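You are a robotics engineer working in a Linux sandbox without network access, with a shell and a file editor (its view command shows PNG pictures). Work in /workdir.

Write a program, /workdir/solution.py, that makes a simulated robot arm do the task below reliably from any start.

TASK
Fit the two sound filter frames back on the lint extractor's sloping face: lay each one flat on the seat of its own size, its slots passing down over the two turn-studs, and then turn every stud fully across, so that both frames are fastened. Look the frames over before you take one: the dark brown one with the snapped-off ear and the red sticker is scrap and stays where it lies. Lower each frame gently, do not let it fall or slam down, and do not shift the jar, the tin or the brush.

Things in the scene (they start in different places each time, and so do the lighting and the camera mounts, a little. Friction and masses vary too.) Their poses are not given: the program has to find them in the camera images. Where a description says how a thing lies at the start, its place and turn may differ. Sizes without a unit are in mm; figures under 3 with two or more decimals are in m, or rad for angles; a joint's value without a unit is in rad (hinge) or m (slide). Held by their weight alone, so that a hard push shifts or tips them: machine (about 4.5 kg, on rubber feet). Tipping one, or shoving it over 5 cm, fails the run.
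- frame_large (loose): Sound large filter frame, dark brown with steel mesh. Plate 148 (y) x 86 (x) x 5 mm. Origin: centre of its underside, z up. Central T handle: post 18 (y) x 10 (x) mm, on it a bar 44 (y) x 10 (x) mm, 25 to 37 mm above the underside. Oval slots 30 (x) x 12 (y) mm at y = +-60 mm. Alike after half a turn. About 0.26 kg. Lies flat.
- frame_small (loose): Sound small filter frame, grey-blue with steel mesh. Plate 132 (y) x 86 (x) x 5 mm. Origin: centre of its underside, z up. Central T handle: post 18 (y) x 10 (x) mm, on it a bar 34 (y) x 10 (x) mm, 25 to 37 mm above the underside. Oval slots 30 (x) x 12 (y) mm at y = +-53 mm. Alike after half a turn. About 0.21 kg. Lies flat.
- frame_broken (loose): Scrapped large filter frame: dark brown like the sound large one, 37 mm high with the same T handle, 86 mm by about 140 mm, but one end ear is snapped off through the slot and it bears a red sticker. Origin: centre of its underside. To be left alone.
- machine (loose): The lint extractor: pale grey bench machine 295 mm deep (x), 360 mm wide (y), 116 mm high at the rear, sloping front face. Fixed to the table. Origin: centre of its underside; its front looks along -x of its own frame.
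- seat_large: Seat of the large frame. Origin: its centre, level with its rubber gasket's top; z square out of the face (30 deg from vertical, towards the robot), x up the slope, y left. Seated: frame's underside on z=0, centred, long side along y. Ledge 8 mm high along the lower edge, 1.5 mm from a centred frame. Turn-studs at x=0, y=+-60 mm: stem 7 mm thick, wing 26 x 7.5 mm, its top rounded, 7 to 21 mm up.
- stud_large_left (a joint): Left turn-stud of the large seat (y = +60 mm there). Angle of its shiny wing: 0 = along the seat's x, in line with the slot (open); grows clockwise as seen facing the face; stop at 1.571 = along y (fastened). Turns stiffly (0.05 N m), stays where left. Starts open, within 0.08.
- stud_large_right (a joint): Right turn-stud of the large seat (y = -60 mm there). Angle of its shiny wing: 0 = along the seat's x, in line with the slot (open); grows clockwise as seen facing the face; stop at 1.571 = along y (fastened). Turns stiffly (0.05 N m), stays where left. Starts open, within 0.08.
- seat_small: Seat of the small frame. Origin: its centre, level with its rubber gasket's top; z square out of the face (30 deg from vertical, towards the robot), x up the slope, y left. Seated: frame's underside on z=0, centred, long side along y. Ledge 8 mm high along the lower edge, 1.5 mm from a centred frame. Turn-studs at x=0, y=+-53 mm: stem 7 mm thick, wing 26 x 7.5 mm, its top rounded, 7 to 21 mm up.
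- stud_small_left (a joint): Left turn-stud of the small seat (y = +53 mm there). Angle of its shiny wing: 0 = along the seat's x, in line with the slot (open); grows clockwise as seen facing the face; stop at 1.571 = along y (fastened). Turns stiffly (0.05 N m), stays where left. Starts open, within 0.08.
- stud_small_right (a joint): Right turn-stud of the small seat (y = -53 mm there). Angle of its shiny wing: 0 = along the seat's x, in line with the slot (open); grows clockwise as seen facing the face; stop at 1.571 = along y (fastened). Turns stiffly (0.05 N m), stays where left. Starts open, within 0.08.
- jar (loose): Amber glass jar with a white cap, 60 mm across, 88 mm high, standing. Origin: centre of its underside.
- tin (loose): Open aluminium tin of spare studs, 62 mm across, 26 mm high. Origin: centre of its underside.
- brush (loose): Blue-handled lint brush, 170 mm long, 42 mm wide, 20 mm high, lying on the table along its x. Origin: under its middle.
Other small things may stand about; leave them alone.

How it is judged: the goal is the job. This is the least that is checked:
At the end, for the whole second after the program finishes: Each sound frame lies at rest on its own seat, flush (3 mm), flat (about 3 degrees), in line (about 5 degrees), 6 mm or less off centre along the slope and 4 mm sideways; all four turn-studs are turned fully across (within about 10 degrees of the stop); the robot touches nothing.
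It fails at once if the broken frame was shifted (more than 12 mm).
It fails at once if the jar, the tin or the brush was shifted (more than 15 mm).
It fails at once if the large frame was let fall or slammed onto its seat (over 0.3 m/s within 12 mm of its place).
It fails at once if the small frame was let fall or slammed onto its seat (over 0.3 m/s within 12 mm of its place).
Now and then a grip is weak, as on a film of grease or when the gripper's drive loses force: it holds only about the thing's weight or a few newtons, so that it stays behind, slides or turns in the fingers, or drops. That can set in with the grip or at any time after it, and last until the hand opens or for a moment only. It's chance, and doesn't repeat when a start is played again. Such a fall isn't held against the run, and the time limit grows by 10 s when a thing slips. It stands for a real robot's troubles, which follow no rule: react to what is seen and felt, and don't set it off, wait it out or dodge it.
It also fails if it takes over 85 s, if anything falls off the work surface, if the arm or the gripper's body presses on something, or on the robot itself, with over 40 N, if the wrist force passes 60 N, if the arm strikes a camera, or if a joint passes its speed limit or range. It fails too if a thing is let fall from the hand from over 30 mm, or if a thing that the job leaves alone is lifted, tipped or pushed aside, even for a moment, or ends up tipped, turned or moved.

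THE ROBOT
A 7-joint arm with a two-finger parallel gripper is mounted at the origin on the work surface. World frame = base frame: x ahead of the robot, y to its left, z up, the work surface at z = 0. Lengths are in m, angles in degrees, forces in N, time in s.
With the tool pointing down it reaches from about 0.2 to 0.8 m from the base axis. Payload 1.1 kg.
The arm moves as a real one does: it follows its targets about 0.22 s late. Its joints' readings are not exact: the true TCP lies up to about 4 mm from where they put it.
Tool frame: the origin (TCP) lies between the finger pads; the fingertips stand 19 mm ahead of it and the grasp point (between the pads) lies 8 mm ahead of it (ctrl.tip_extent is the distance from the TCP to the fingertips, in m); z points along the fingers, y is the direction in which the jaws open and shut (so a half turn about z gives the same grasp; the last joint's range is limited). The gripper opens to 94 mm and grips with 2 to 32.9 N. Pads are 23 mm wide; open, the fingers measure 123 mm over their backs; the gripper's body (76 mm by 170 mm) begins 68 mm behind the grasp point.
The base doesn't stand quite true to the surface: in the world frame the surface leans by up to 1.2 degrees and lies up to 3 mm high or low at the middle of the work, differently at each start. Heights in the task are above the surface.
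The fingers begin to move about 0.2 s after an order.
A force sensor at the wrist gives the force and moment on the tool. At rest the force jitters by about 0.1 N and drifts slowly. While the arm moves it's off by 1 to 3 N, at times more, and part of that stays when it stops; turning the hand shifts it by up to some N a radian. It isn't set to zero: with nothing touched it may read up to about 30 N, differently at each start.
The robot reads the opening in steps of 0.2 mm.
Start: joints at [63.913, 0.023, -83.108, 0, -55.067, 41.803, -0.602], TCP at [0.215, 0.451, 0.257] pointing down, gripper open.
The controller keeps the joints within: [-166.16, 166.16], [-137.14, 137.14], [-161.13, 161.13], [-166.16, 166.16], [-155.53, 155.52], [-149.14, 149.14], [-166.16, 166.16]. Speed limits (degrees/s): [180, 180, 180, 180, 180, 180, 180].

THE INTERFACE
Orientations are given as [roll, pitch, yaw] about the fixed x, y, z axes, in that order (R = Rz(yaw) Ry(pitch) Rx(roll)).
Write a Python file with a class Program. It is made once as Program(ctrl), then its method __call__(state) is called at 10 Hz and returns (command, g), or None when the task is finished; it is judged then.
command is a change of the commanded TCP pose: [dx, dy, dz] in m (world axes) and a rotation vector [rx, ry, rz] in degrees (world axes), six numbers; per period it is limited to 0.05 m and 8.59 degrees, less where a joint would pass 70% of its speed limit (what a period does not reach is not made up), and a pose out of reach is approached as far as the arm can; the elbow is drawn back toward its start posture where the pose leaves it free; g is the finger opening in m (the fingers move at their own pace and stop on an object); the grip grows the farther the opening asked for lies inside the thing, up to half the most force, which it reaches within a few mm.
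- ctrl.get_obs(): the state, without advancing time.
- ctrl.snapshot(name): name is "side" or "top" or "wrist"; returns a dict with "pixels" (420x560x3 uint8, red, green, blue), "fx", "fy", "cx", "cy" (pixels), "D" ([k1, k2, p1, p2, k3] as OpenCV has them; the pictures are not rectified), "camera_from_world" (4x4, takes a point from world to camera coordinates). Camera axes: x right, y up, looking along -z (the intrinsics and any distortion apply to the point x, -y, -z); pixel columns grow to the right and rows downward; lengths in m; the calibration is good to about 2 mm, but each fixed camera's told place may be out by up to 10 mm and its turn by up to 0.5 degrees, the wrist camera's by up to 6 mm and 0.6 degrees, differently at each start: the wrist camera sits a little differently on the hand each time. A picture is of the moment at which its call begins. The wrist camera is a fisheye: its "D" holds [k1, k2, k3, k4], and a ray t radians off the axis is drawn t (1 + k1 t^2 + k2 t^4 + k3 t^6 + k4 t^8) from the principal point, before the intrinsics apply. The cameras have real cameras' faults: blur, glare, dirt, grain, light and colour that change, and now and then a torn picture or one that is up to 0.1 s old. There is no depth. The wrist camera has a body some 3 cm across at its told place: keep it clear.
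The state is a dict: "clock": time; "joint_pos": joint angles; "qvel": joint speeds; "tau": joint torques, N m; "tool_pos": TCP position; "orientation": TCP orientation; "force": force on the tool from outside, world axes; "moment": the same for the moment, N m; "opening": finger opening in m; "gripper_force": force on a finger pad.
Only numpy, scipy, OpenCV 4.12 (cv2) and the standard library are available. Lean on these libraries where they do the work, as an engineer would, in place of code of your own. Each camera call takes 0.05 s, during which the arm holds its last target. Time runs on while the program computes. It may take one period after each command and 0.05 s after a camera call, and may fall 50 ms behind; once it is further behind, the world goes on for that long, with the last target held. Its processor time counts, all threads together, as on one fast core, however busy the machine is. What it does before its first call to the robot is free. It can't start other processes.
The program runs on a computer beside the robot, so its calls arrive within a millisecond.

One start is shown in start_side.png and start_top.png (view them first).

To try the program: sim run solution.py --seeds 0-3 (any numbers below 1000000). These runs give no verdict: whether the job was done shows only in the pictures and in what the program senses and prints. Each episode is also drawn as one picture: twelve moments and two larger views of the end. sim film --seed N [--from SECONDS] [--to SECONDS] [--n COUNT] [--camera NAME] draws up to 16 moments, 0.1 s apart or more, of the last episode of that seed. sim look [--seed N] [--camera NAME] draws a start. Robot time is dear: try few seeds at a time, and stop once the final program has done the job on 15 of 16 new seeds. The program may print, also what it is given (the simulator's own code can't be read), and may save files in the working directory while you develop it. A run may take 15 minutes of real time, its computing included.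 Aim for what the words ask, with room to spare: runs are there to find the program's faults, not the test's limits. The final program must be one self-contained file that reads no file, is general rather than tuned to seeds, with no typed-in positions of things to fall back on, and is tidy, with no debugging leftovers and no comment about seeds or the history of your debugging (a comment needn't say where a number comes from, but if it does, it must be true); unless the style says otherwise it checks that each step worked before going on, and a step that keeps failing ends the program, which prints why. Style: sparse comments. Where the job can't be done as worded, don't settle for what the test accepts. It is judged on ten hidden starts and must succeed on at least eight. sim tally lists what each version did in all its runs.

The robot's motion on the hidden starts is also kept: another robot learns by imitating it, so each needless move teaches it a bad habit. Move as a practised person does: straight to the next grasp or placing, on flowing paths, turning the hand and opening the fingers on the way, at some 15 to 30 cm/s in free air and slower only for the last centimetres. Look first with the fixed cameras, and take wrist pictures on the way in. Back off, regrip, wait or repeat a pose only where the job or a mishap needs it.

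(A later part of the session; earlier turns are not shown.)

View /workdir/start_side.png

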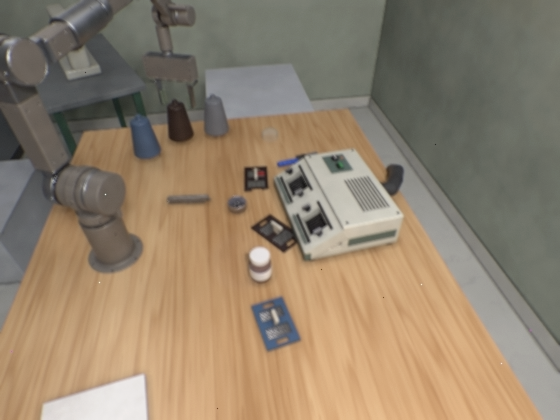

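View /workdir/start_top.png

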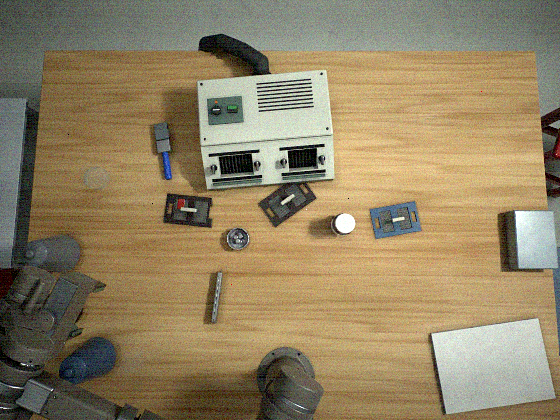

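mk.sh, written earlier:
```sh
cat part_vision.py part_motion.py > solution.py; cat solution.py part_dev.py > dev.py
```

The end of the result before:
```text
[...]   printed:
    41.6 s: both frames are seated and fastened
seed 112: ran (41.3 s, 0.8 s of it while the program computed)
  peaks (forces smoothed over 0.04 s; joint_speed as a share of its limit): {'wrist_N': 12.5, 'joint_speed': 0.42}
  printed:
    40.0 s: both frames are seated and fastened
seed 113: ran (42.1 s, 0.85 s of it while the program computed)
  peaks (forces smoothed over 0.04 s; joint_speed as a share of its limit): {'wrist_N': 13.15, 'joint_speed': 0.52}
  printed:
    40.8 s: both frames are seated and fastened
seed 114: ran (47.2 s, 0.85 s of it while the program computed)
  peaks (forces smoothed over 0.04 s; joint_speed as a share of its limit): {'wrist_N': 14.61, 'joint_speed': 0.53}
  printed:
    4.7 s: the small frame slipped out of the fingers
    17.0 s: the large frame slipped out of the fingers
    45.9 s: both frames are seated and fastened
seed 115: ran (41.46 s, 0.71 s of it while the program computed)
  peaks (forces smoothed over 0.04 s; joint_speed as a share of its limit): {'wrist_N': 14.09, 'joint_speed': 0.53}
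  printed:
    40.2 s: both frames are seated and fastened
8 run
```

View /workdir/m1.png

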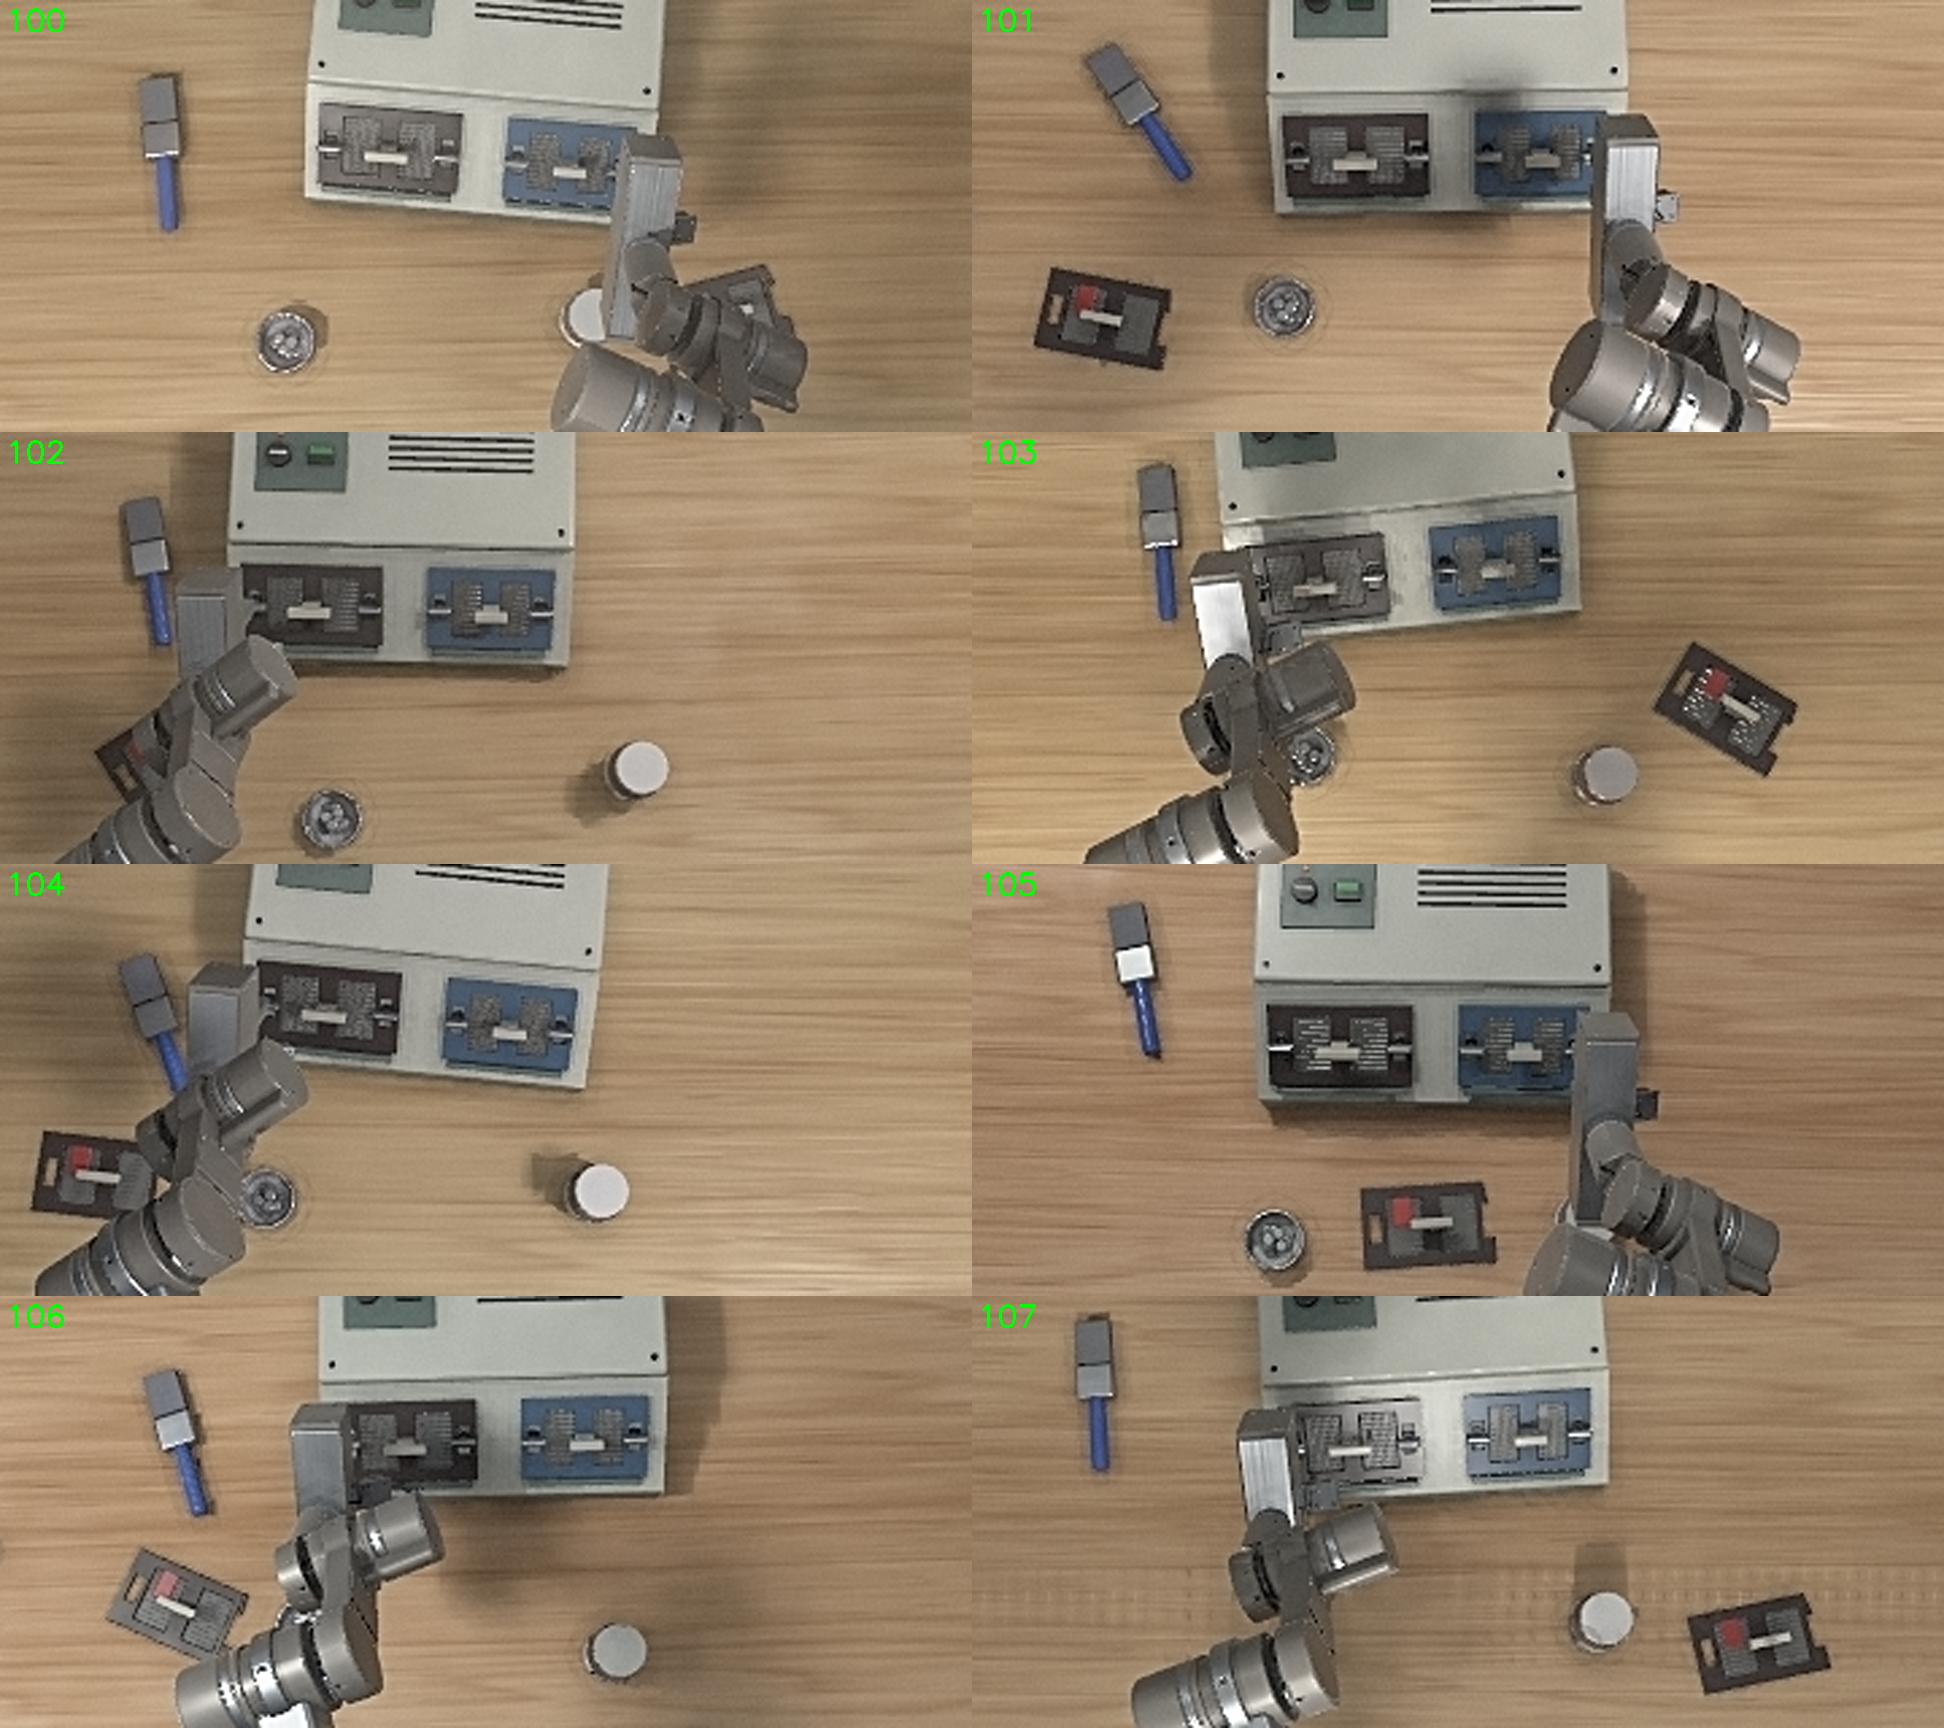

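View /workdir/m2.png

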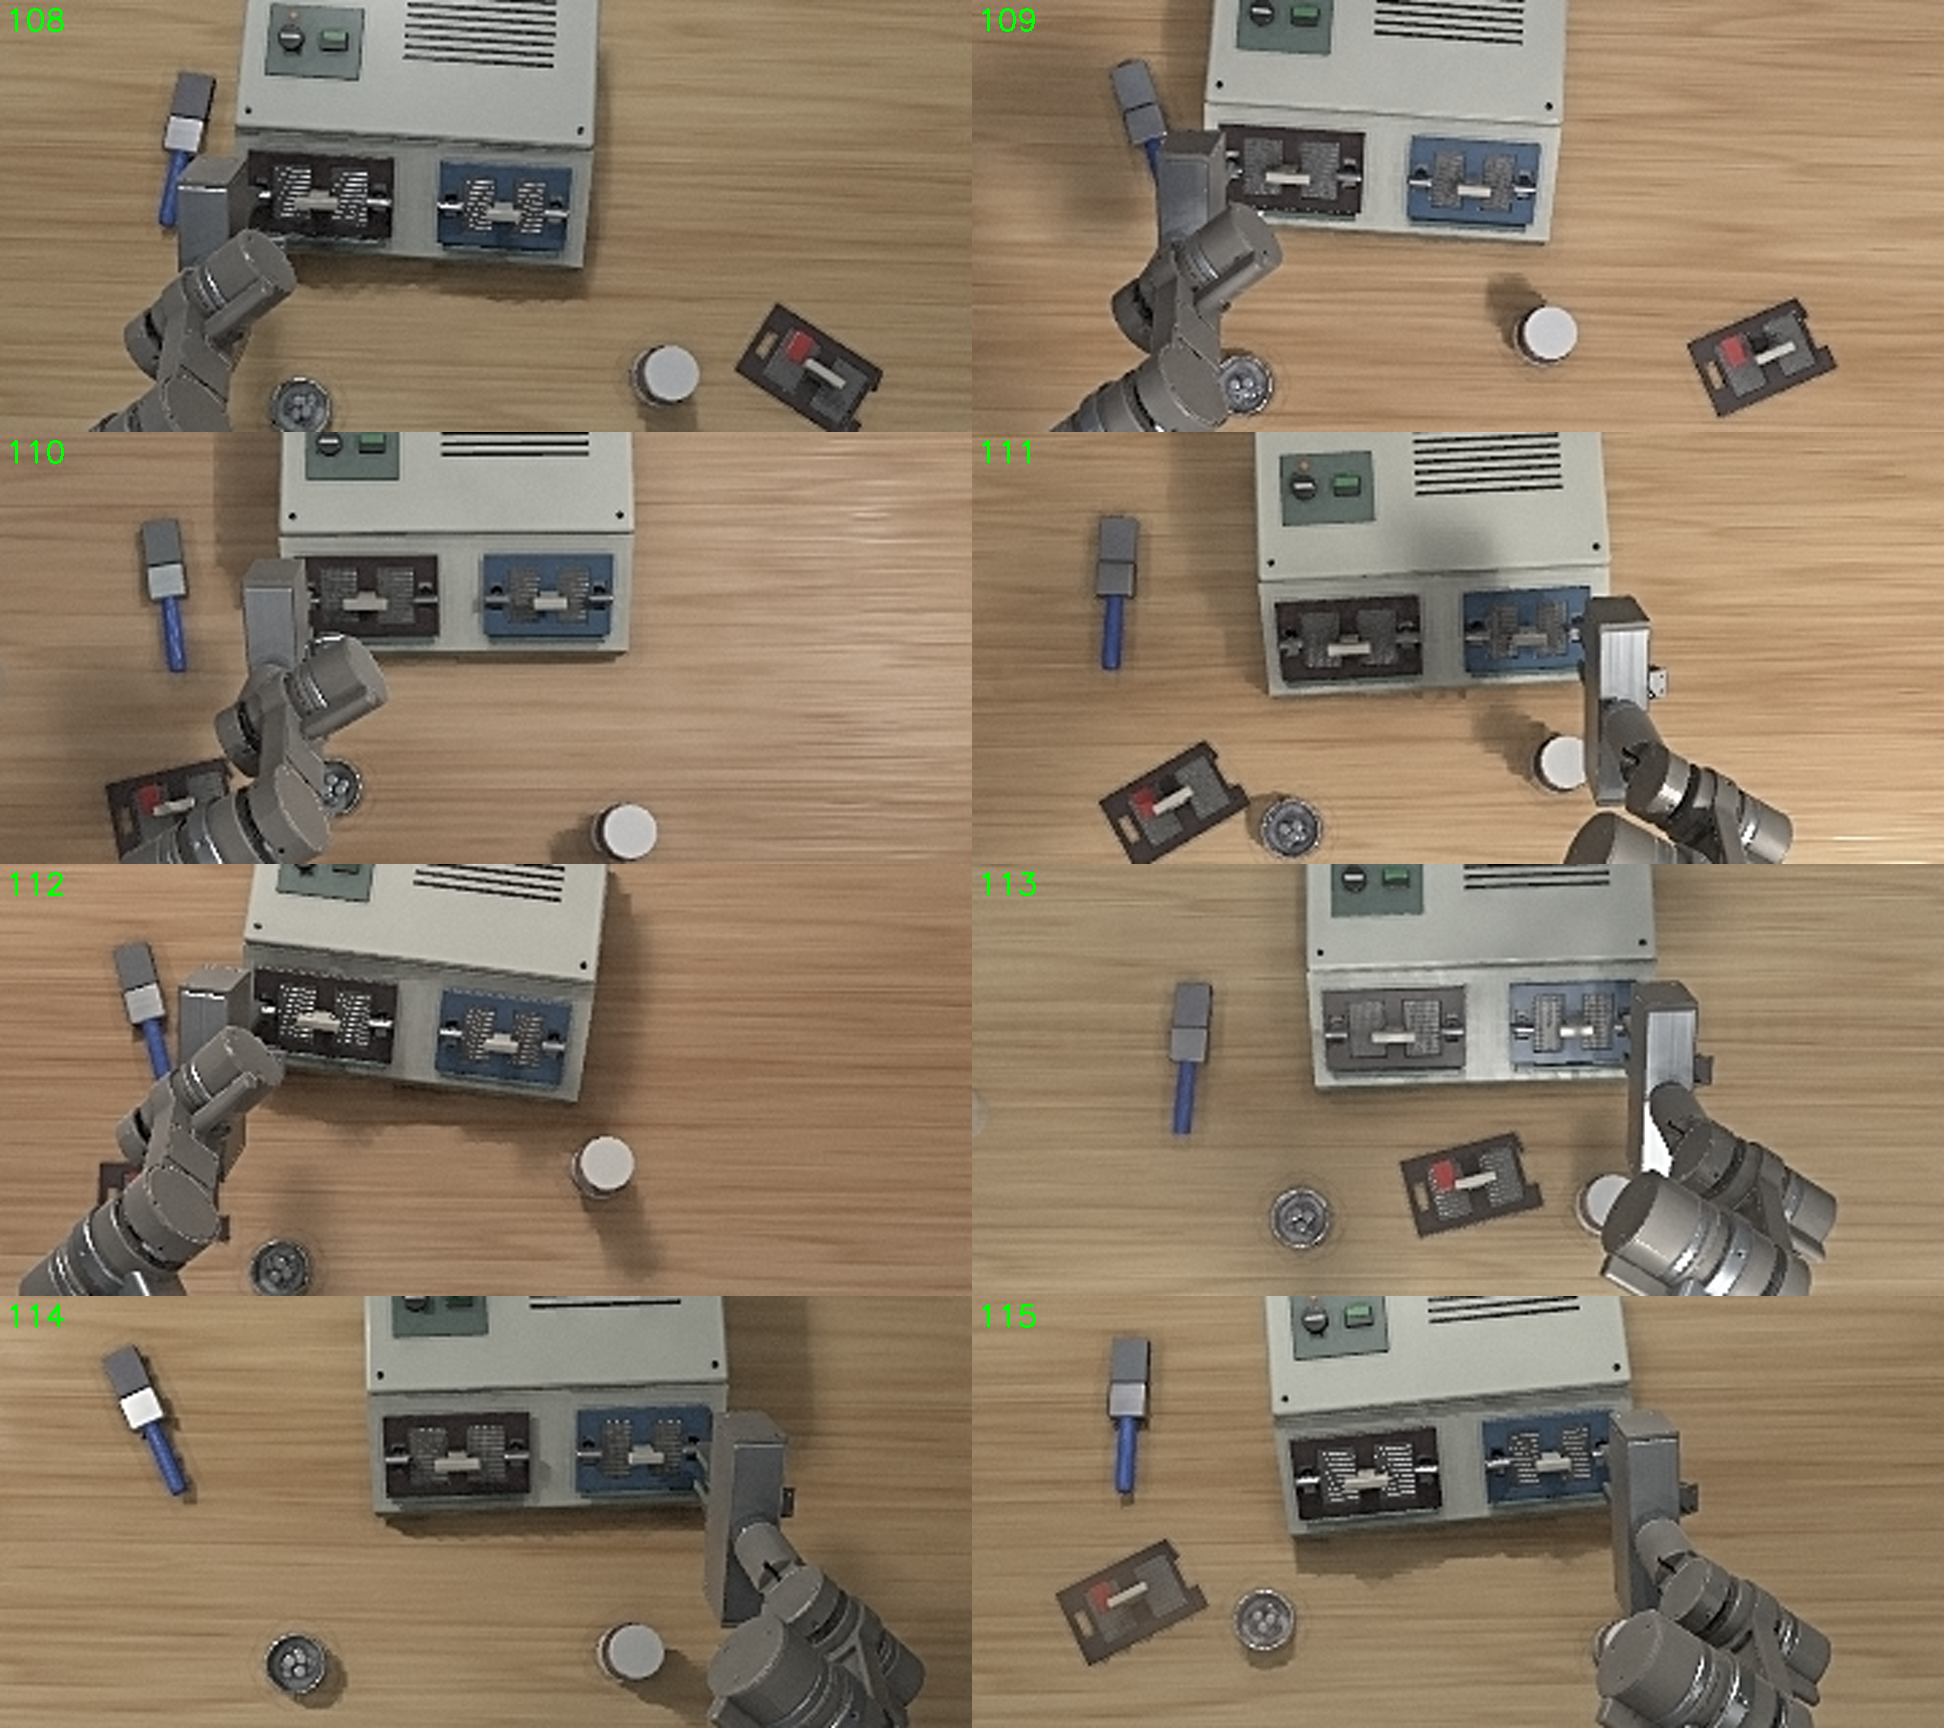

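```bash
cd /workdir; python3 - <<'E'
import cv2,glob,numpy as np
I=[];J=[]
for s in range(100,116):
    im=cv2.imread(glob.glob(f'pics/film_*_{s}.png')[0])
    I.append(cv2.putText(cv2.resize(im[675+190:675+340,250:400],None,fx=3,fy=3,interpolation=cv2.INTER_CUBIC),str(s),(5,30),0,1,(0,255,0),2))
    a=im[55:200,90:230];b=im[450+55:450+200,990:1130];g=lambda x:cv2.cvtColor(x,cv2.COLOR_BGR2GRAY)
    J.append(cv2.resize(np.dstack([g(a),g(a),g(b)]),None,fx=3.2,fy=3.2,interpolation=cv2.INTER_CUBIC))
cv2.imwrite('m1.png',np.vstack([np.hstack(I[i:i+4]) for i in range(0,16,4)]));cv2.imwrite('m2.png',np.vstack([np.hstack(J[i:i+4]) for i in range(0,16,4)]))
E
sim tally | tail -15; wc -l solution.py; grep -n '#\|open(' solution.py
```

View /workdir/m1.png

View /workdir/m2.png

```text
versions 1-1: 2 runs
version 2, probe1.py: 1 runs, on seeds 0; peak wrist force 1 N, highest fall 0 mm, largest shift of a thing to be left alone 0 mm
version 3, probe0.py: 20 runs, on seeds 2-21; peak wrist force 0 N, highest fall 0 mm, largest shift of a thing to be left alone 0 mm
version 4, dev.py: 1 runs, on seeds 0; peak wrist force 16 N, highest fall 0 mm, largest shift of a thing to be left alone 0 mm
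version 5, dev.py: 1 runs, on seeds 0; peak wrist force 27 N, highest fall 0 mm, largest shift of a thing to be left alone 0 mm
version 6, dev.py: 3 runs, on seeds 0-2; peak wrist force 28 N, highest fall 0 mm, largest shift of a thing to be left alone 0 mm
version 7, dev.py: 4 runs, on seeds 2-5; peak wrist force 16 N, highest fall 0 mm, largest shift of a thing to be left alone 0 mm
version 8, drop.py: 6 runs, on seeds 6-11; peak wrist force 45 N, highest fall 70 mm, largest shift of a thing to be left alone 0 mm
version 9, drop.py: 6 runs, on seeds 12-17; peak wrist force 38 N, highest fall 71 mm, largest shift of a thing to be left alone 13 mm
version 10, weak.py: 1 runs, on seeds 6; peak wrist force 14 N, highest fall 0 mm, largest shift of a thing to be left alone 0 mm
version 11, weak.py: 2 runs, on seeds 3-4; peak wrist force 5 N, highest fall 94 mm, largest shift of a thing to be left alone 10 mm
version 12, weak.py: 2 runs, on seeds 18-19; peak wrist force 16 N, highest fall 1 mm, largest shift of a thing to be left alone 0 mm
version 13, solution.py as it stands: 16 runs, on seeds 100-115; peak wrist force 17 N, highest fall 55 mm, largest shift of a thing to be left alone 0 mm
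877 solution.py
56:# Edge models, given in mm. Each sample holds a point, the direction towards the
57:# brighter side, the tangent, and the offset to the foot of the wall below the edge.
178:    PICTURE_SIGMAS = (0.035, 0.3, 0.002)  # per picture: age (s), bloom (px), zoom
291:        noise = 0.35 * np.sqrt(len(edges) / 12)  # neighbouring samples share their errors
489:# At the start the arm hangs this far short of its target.
550:    # Motion
599:                self.commanded = self.tool  # a speed limit may have cut an earlier step short
616:    # Sensing
666:    # The job
773:        # Joints stick for a moment when they reverse, so the descent is unbroken and keeps heading up the slope.
868:            # A wing that lags behind the jaws holds them apart.
```

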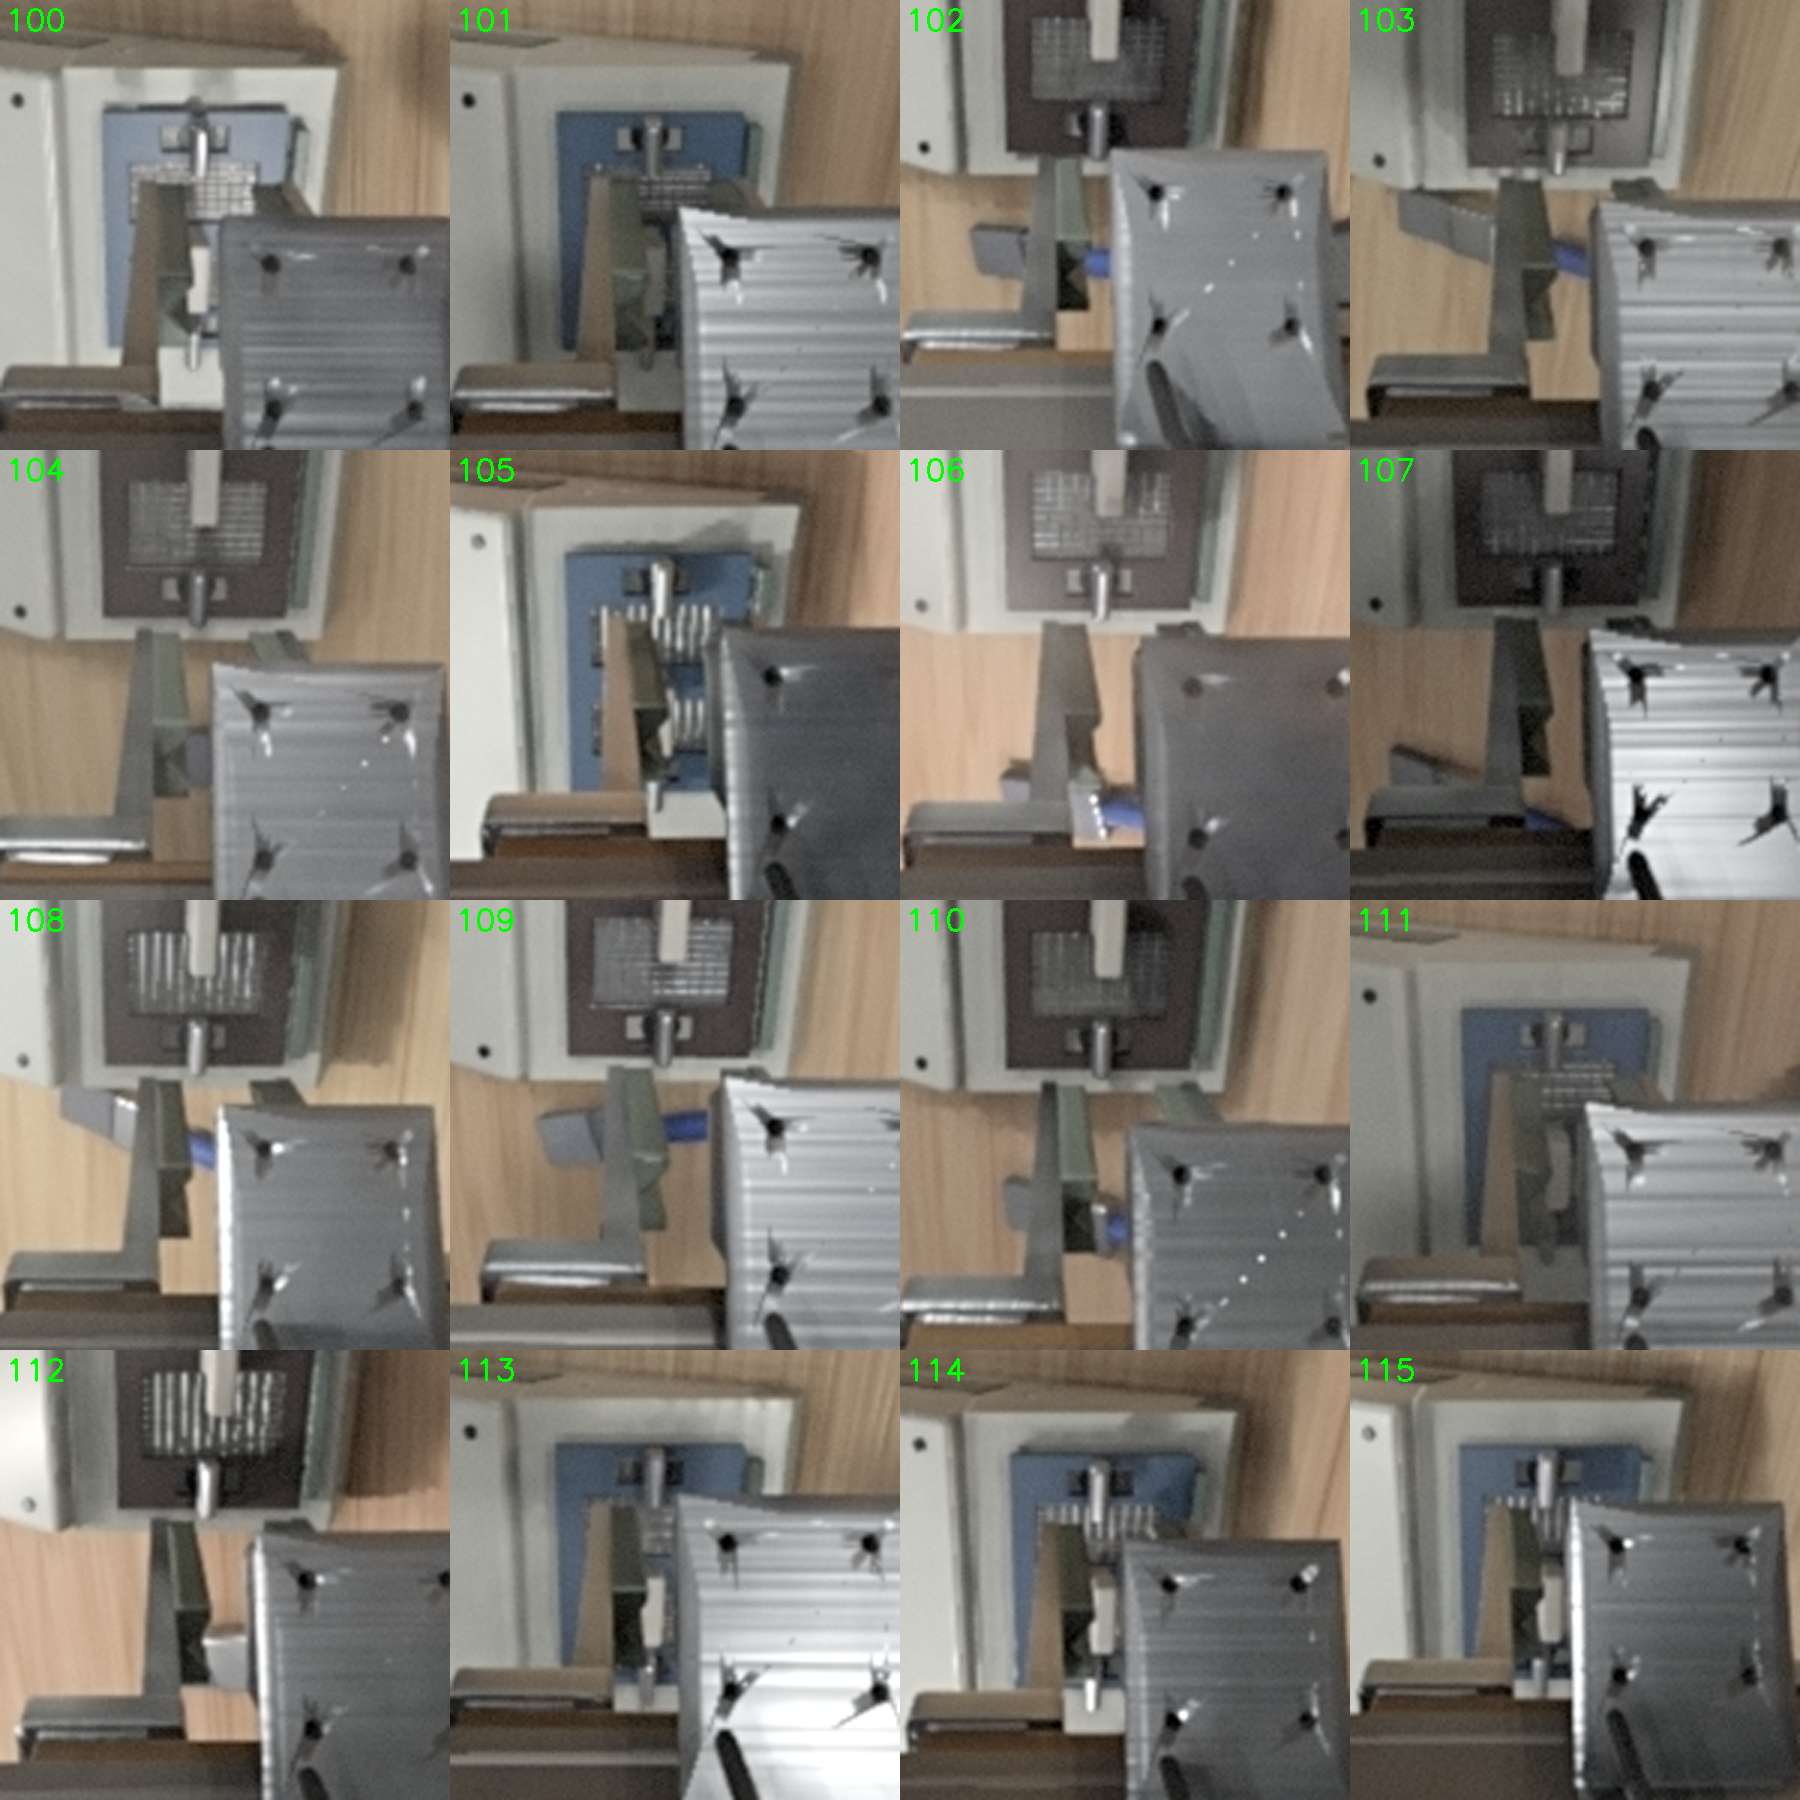

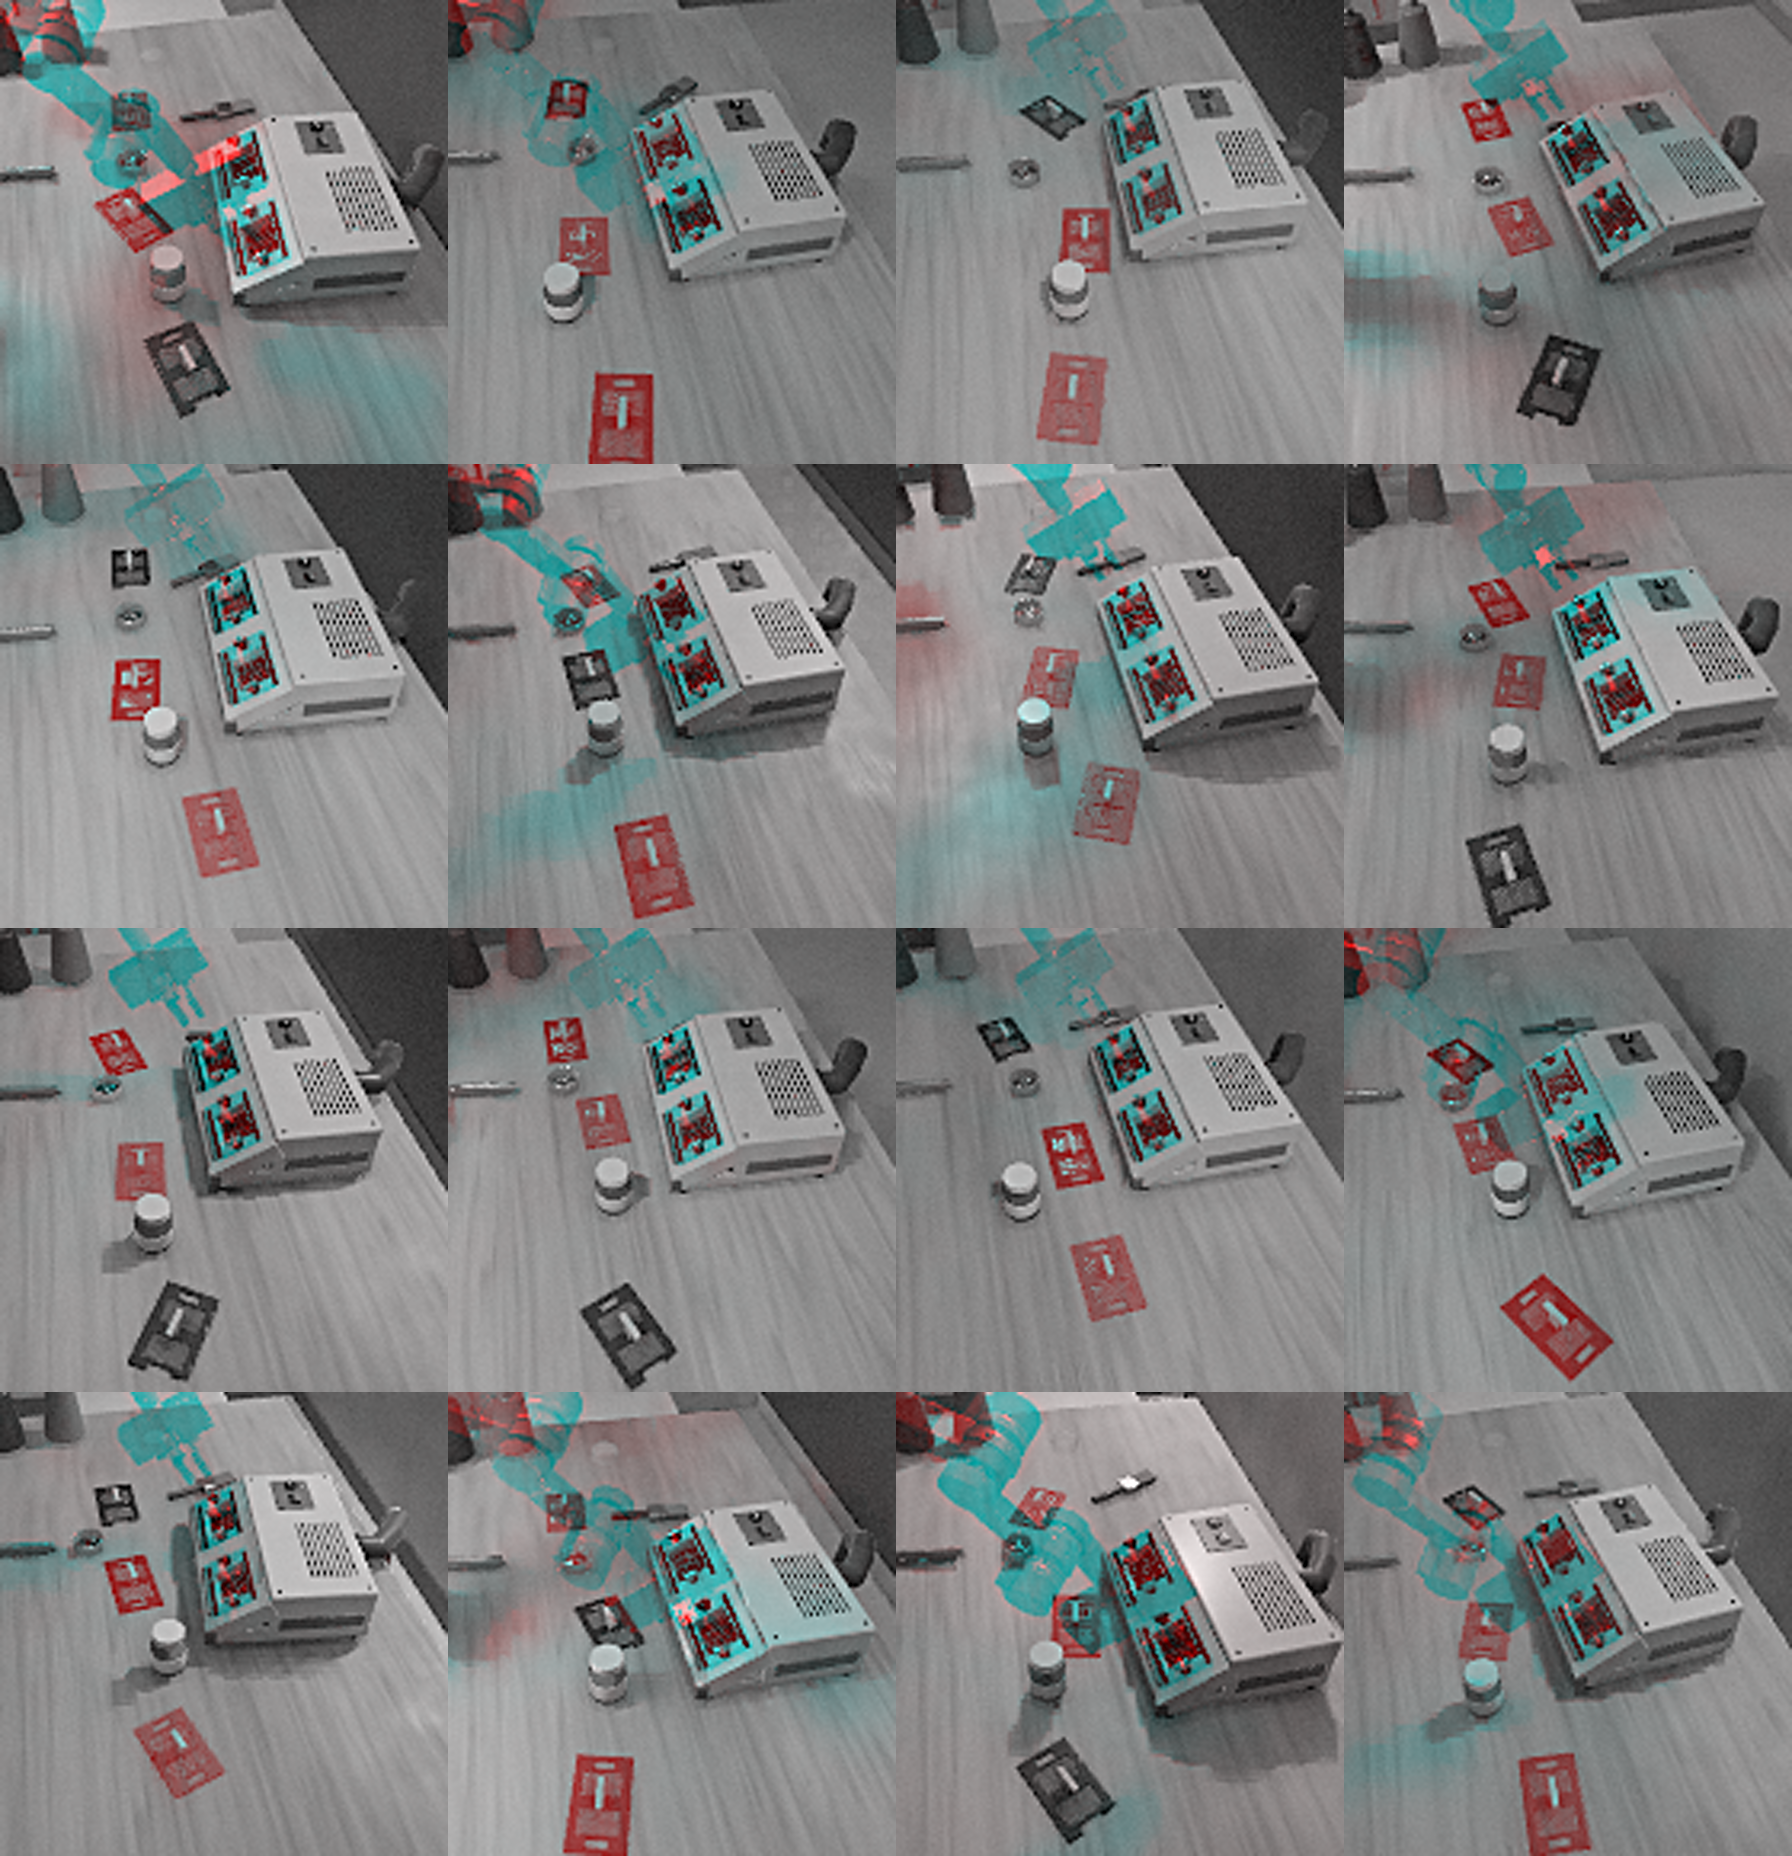

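```bash
cd /workdir; for a in "101 5.1 5.8" "101 16.1 16.8" "105 13.0 13.7" "107 4.2 4.9" "107 15.3 16.0" "114 4.0 4.7" "114 16.3 17.0"; do set -- $a; sim film --seed $1 --from $2 --to $3 --n 8 --camera wrist; done | tee f.txt; python3 - <<'E'
import cv2,re,numpy as np
F=re.findall(r'/workdir/pics/\S+png',open('f.txt').read());I=[cv2.imread(f) for f in F];print([i.shape for i in I])
R=[]
for i in I:
    h,w=i.shape[0]//2,i.shape[1]//4
    R.append(np.hstack([cv2.resize(i[r*h+int(.2*h):r*h+int(.8*h),c*w+int(.32*w):c*w+int(.77*w)],(240,240)) for r in range(2) for c in range(4)]))
cv2.imwrite('m1.png',np.vstack(R))
E
```

View /workdir/m1.png

```text
picture: /workdir/pics/part_0_101.png
picture: /workdir/pics/part_1_101.png
picture: /workdir/pics/part_2_105.png
picture: /workdir/pics/part_3_107.png
picture: /workdir/pics/part_4_107.png
picture: /workdir/pics/part_5_114.png
picture: /workdir/pics/part_6_114.png
[(900, 1200, 3), (900, 1200, 3), (900, 1200, 3), (900, 1200, 3), (900, 1200, 3), (900, 1200, 3), (900, 1200, 3)]
```

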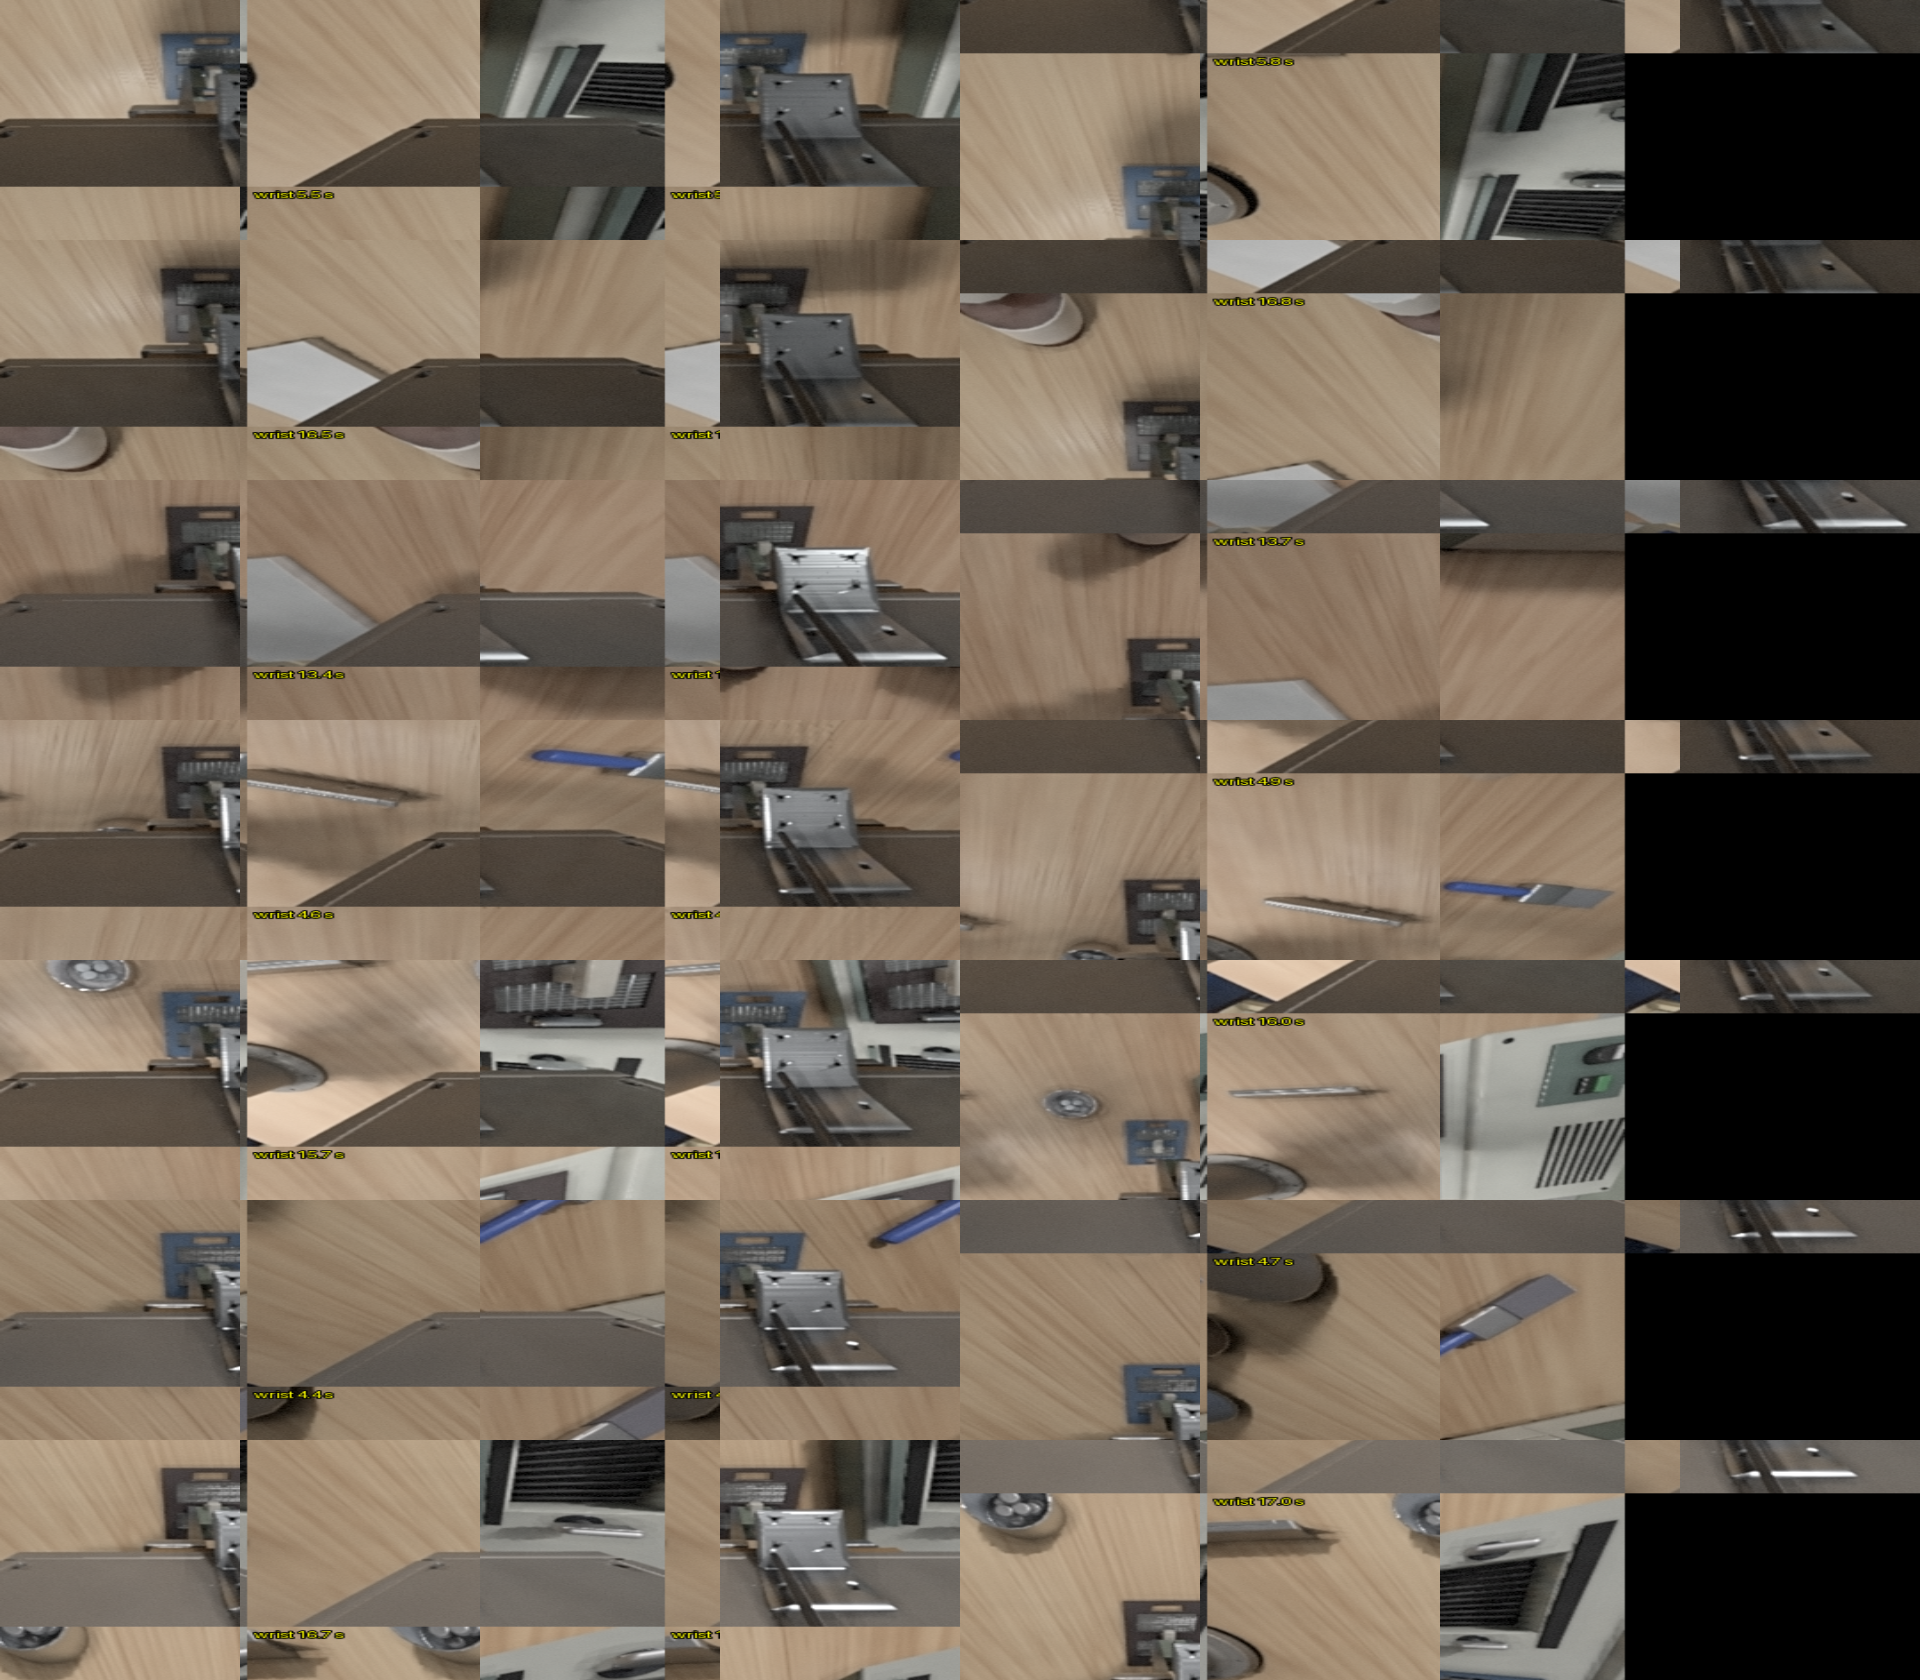

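View /workdir/pics/part_4_107.png

```bash
cd /workdir; mkdir -p dev && mv ba0.py ba1.py dev.py drop.py weak.py h0.py h1.py idf.py j.py mk.sh part_*.py probe*.py show.py summ.py t_*.py tune.py u.py vd.py vw.py f.txt m[2-4].png m1.png data dev/ ; rm -rf __pycache__; ls; sim tally | tail -1
```

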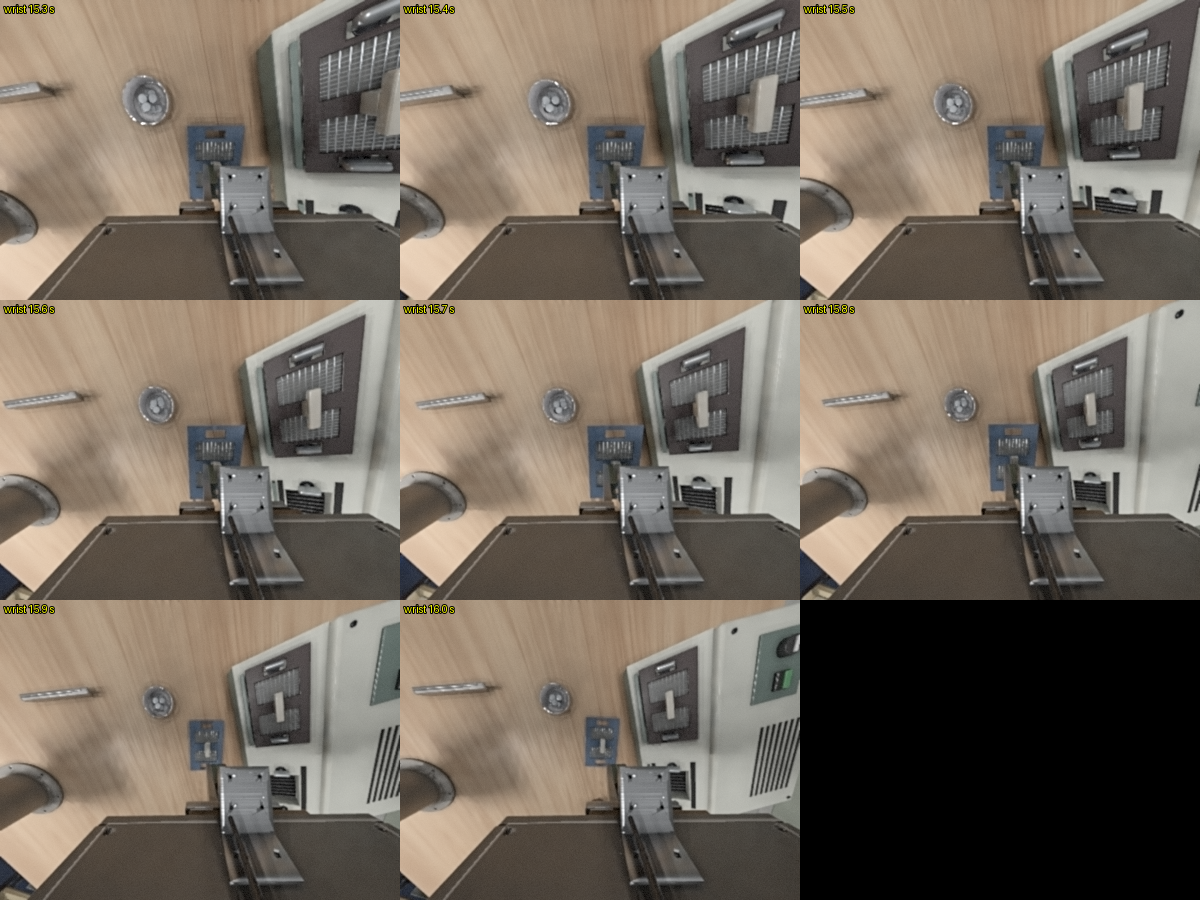

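```text
dev
pics
solution.py
start_side.png
start_top.png
version 13, solution.py as it stands: 16 runs, on seeds 100-115; peak wrist force 17 N, highest fall 55 mm, largest shift of a thing to be left alone 0 mm
```

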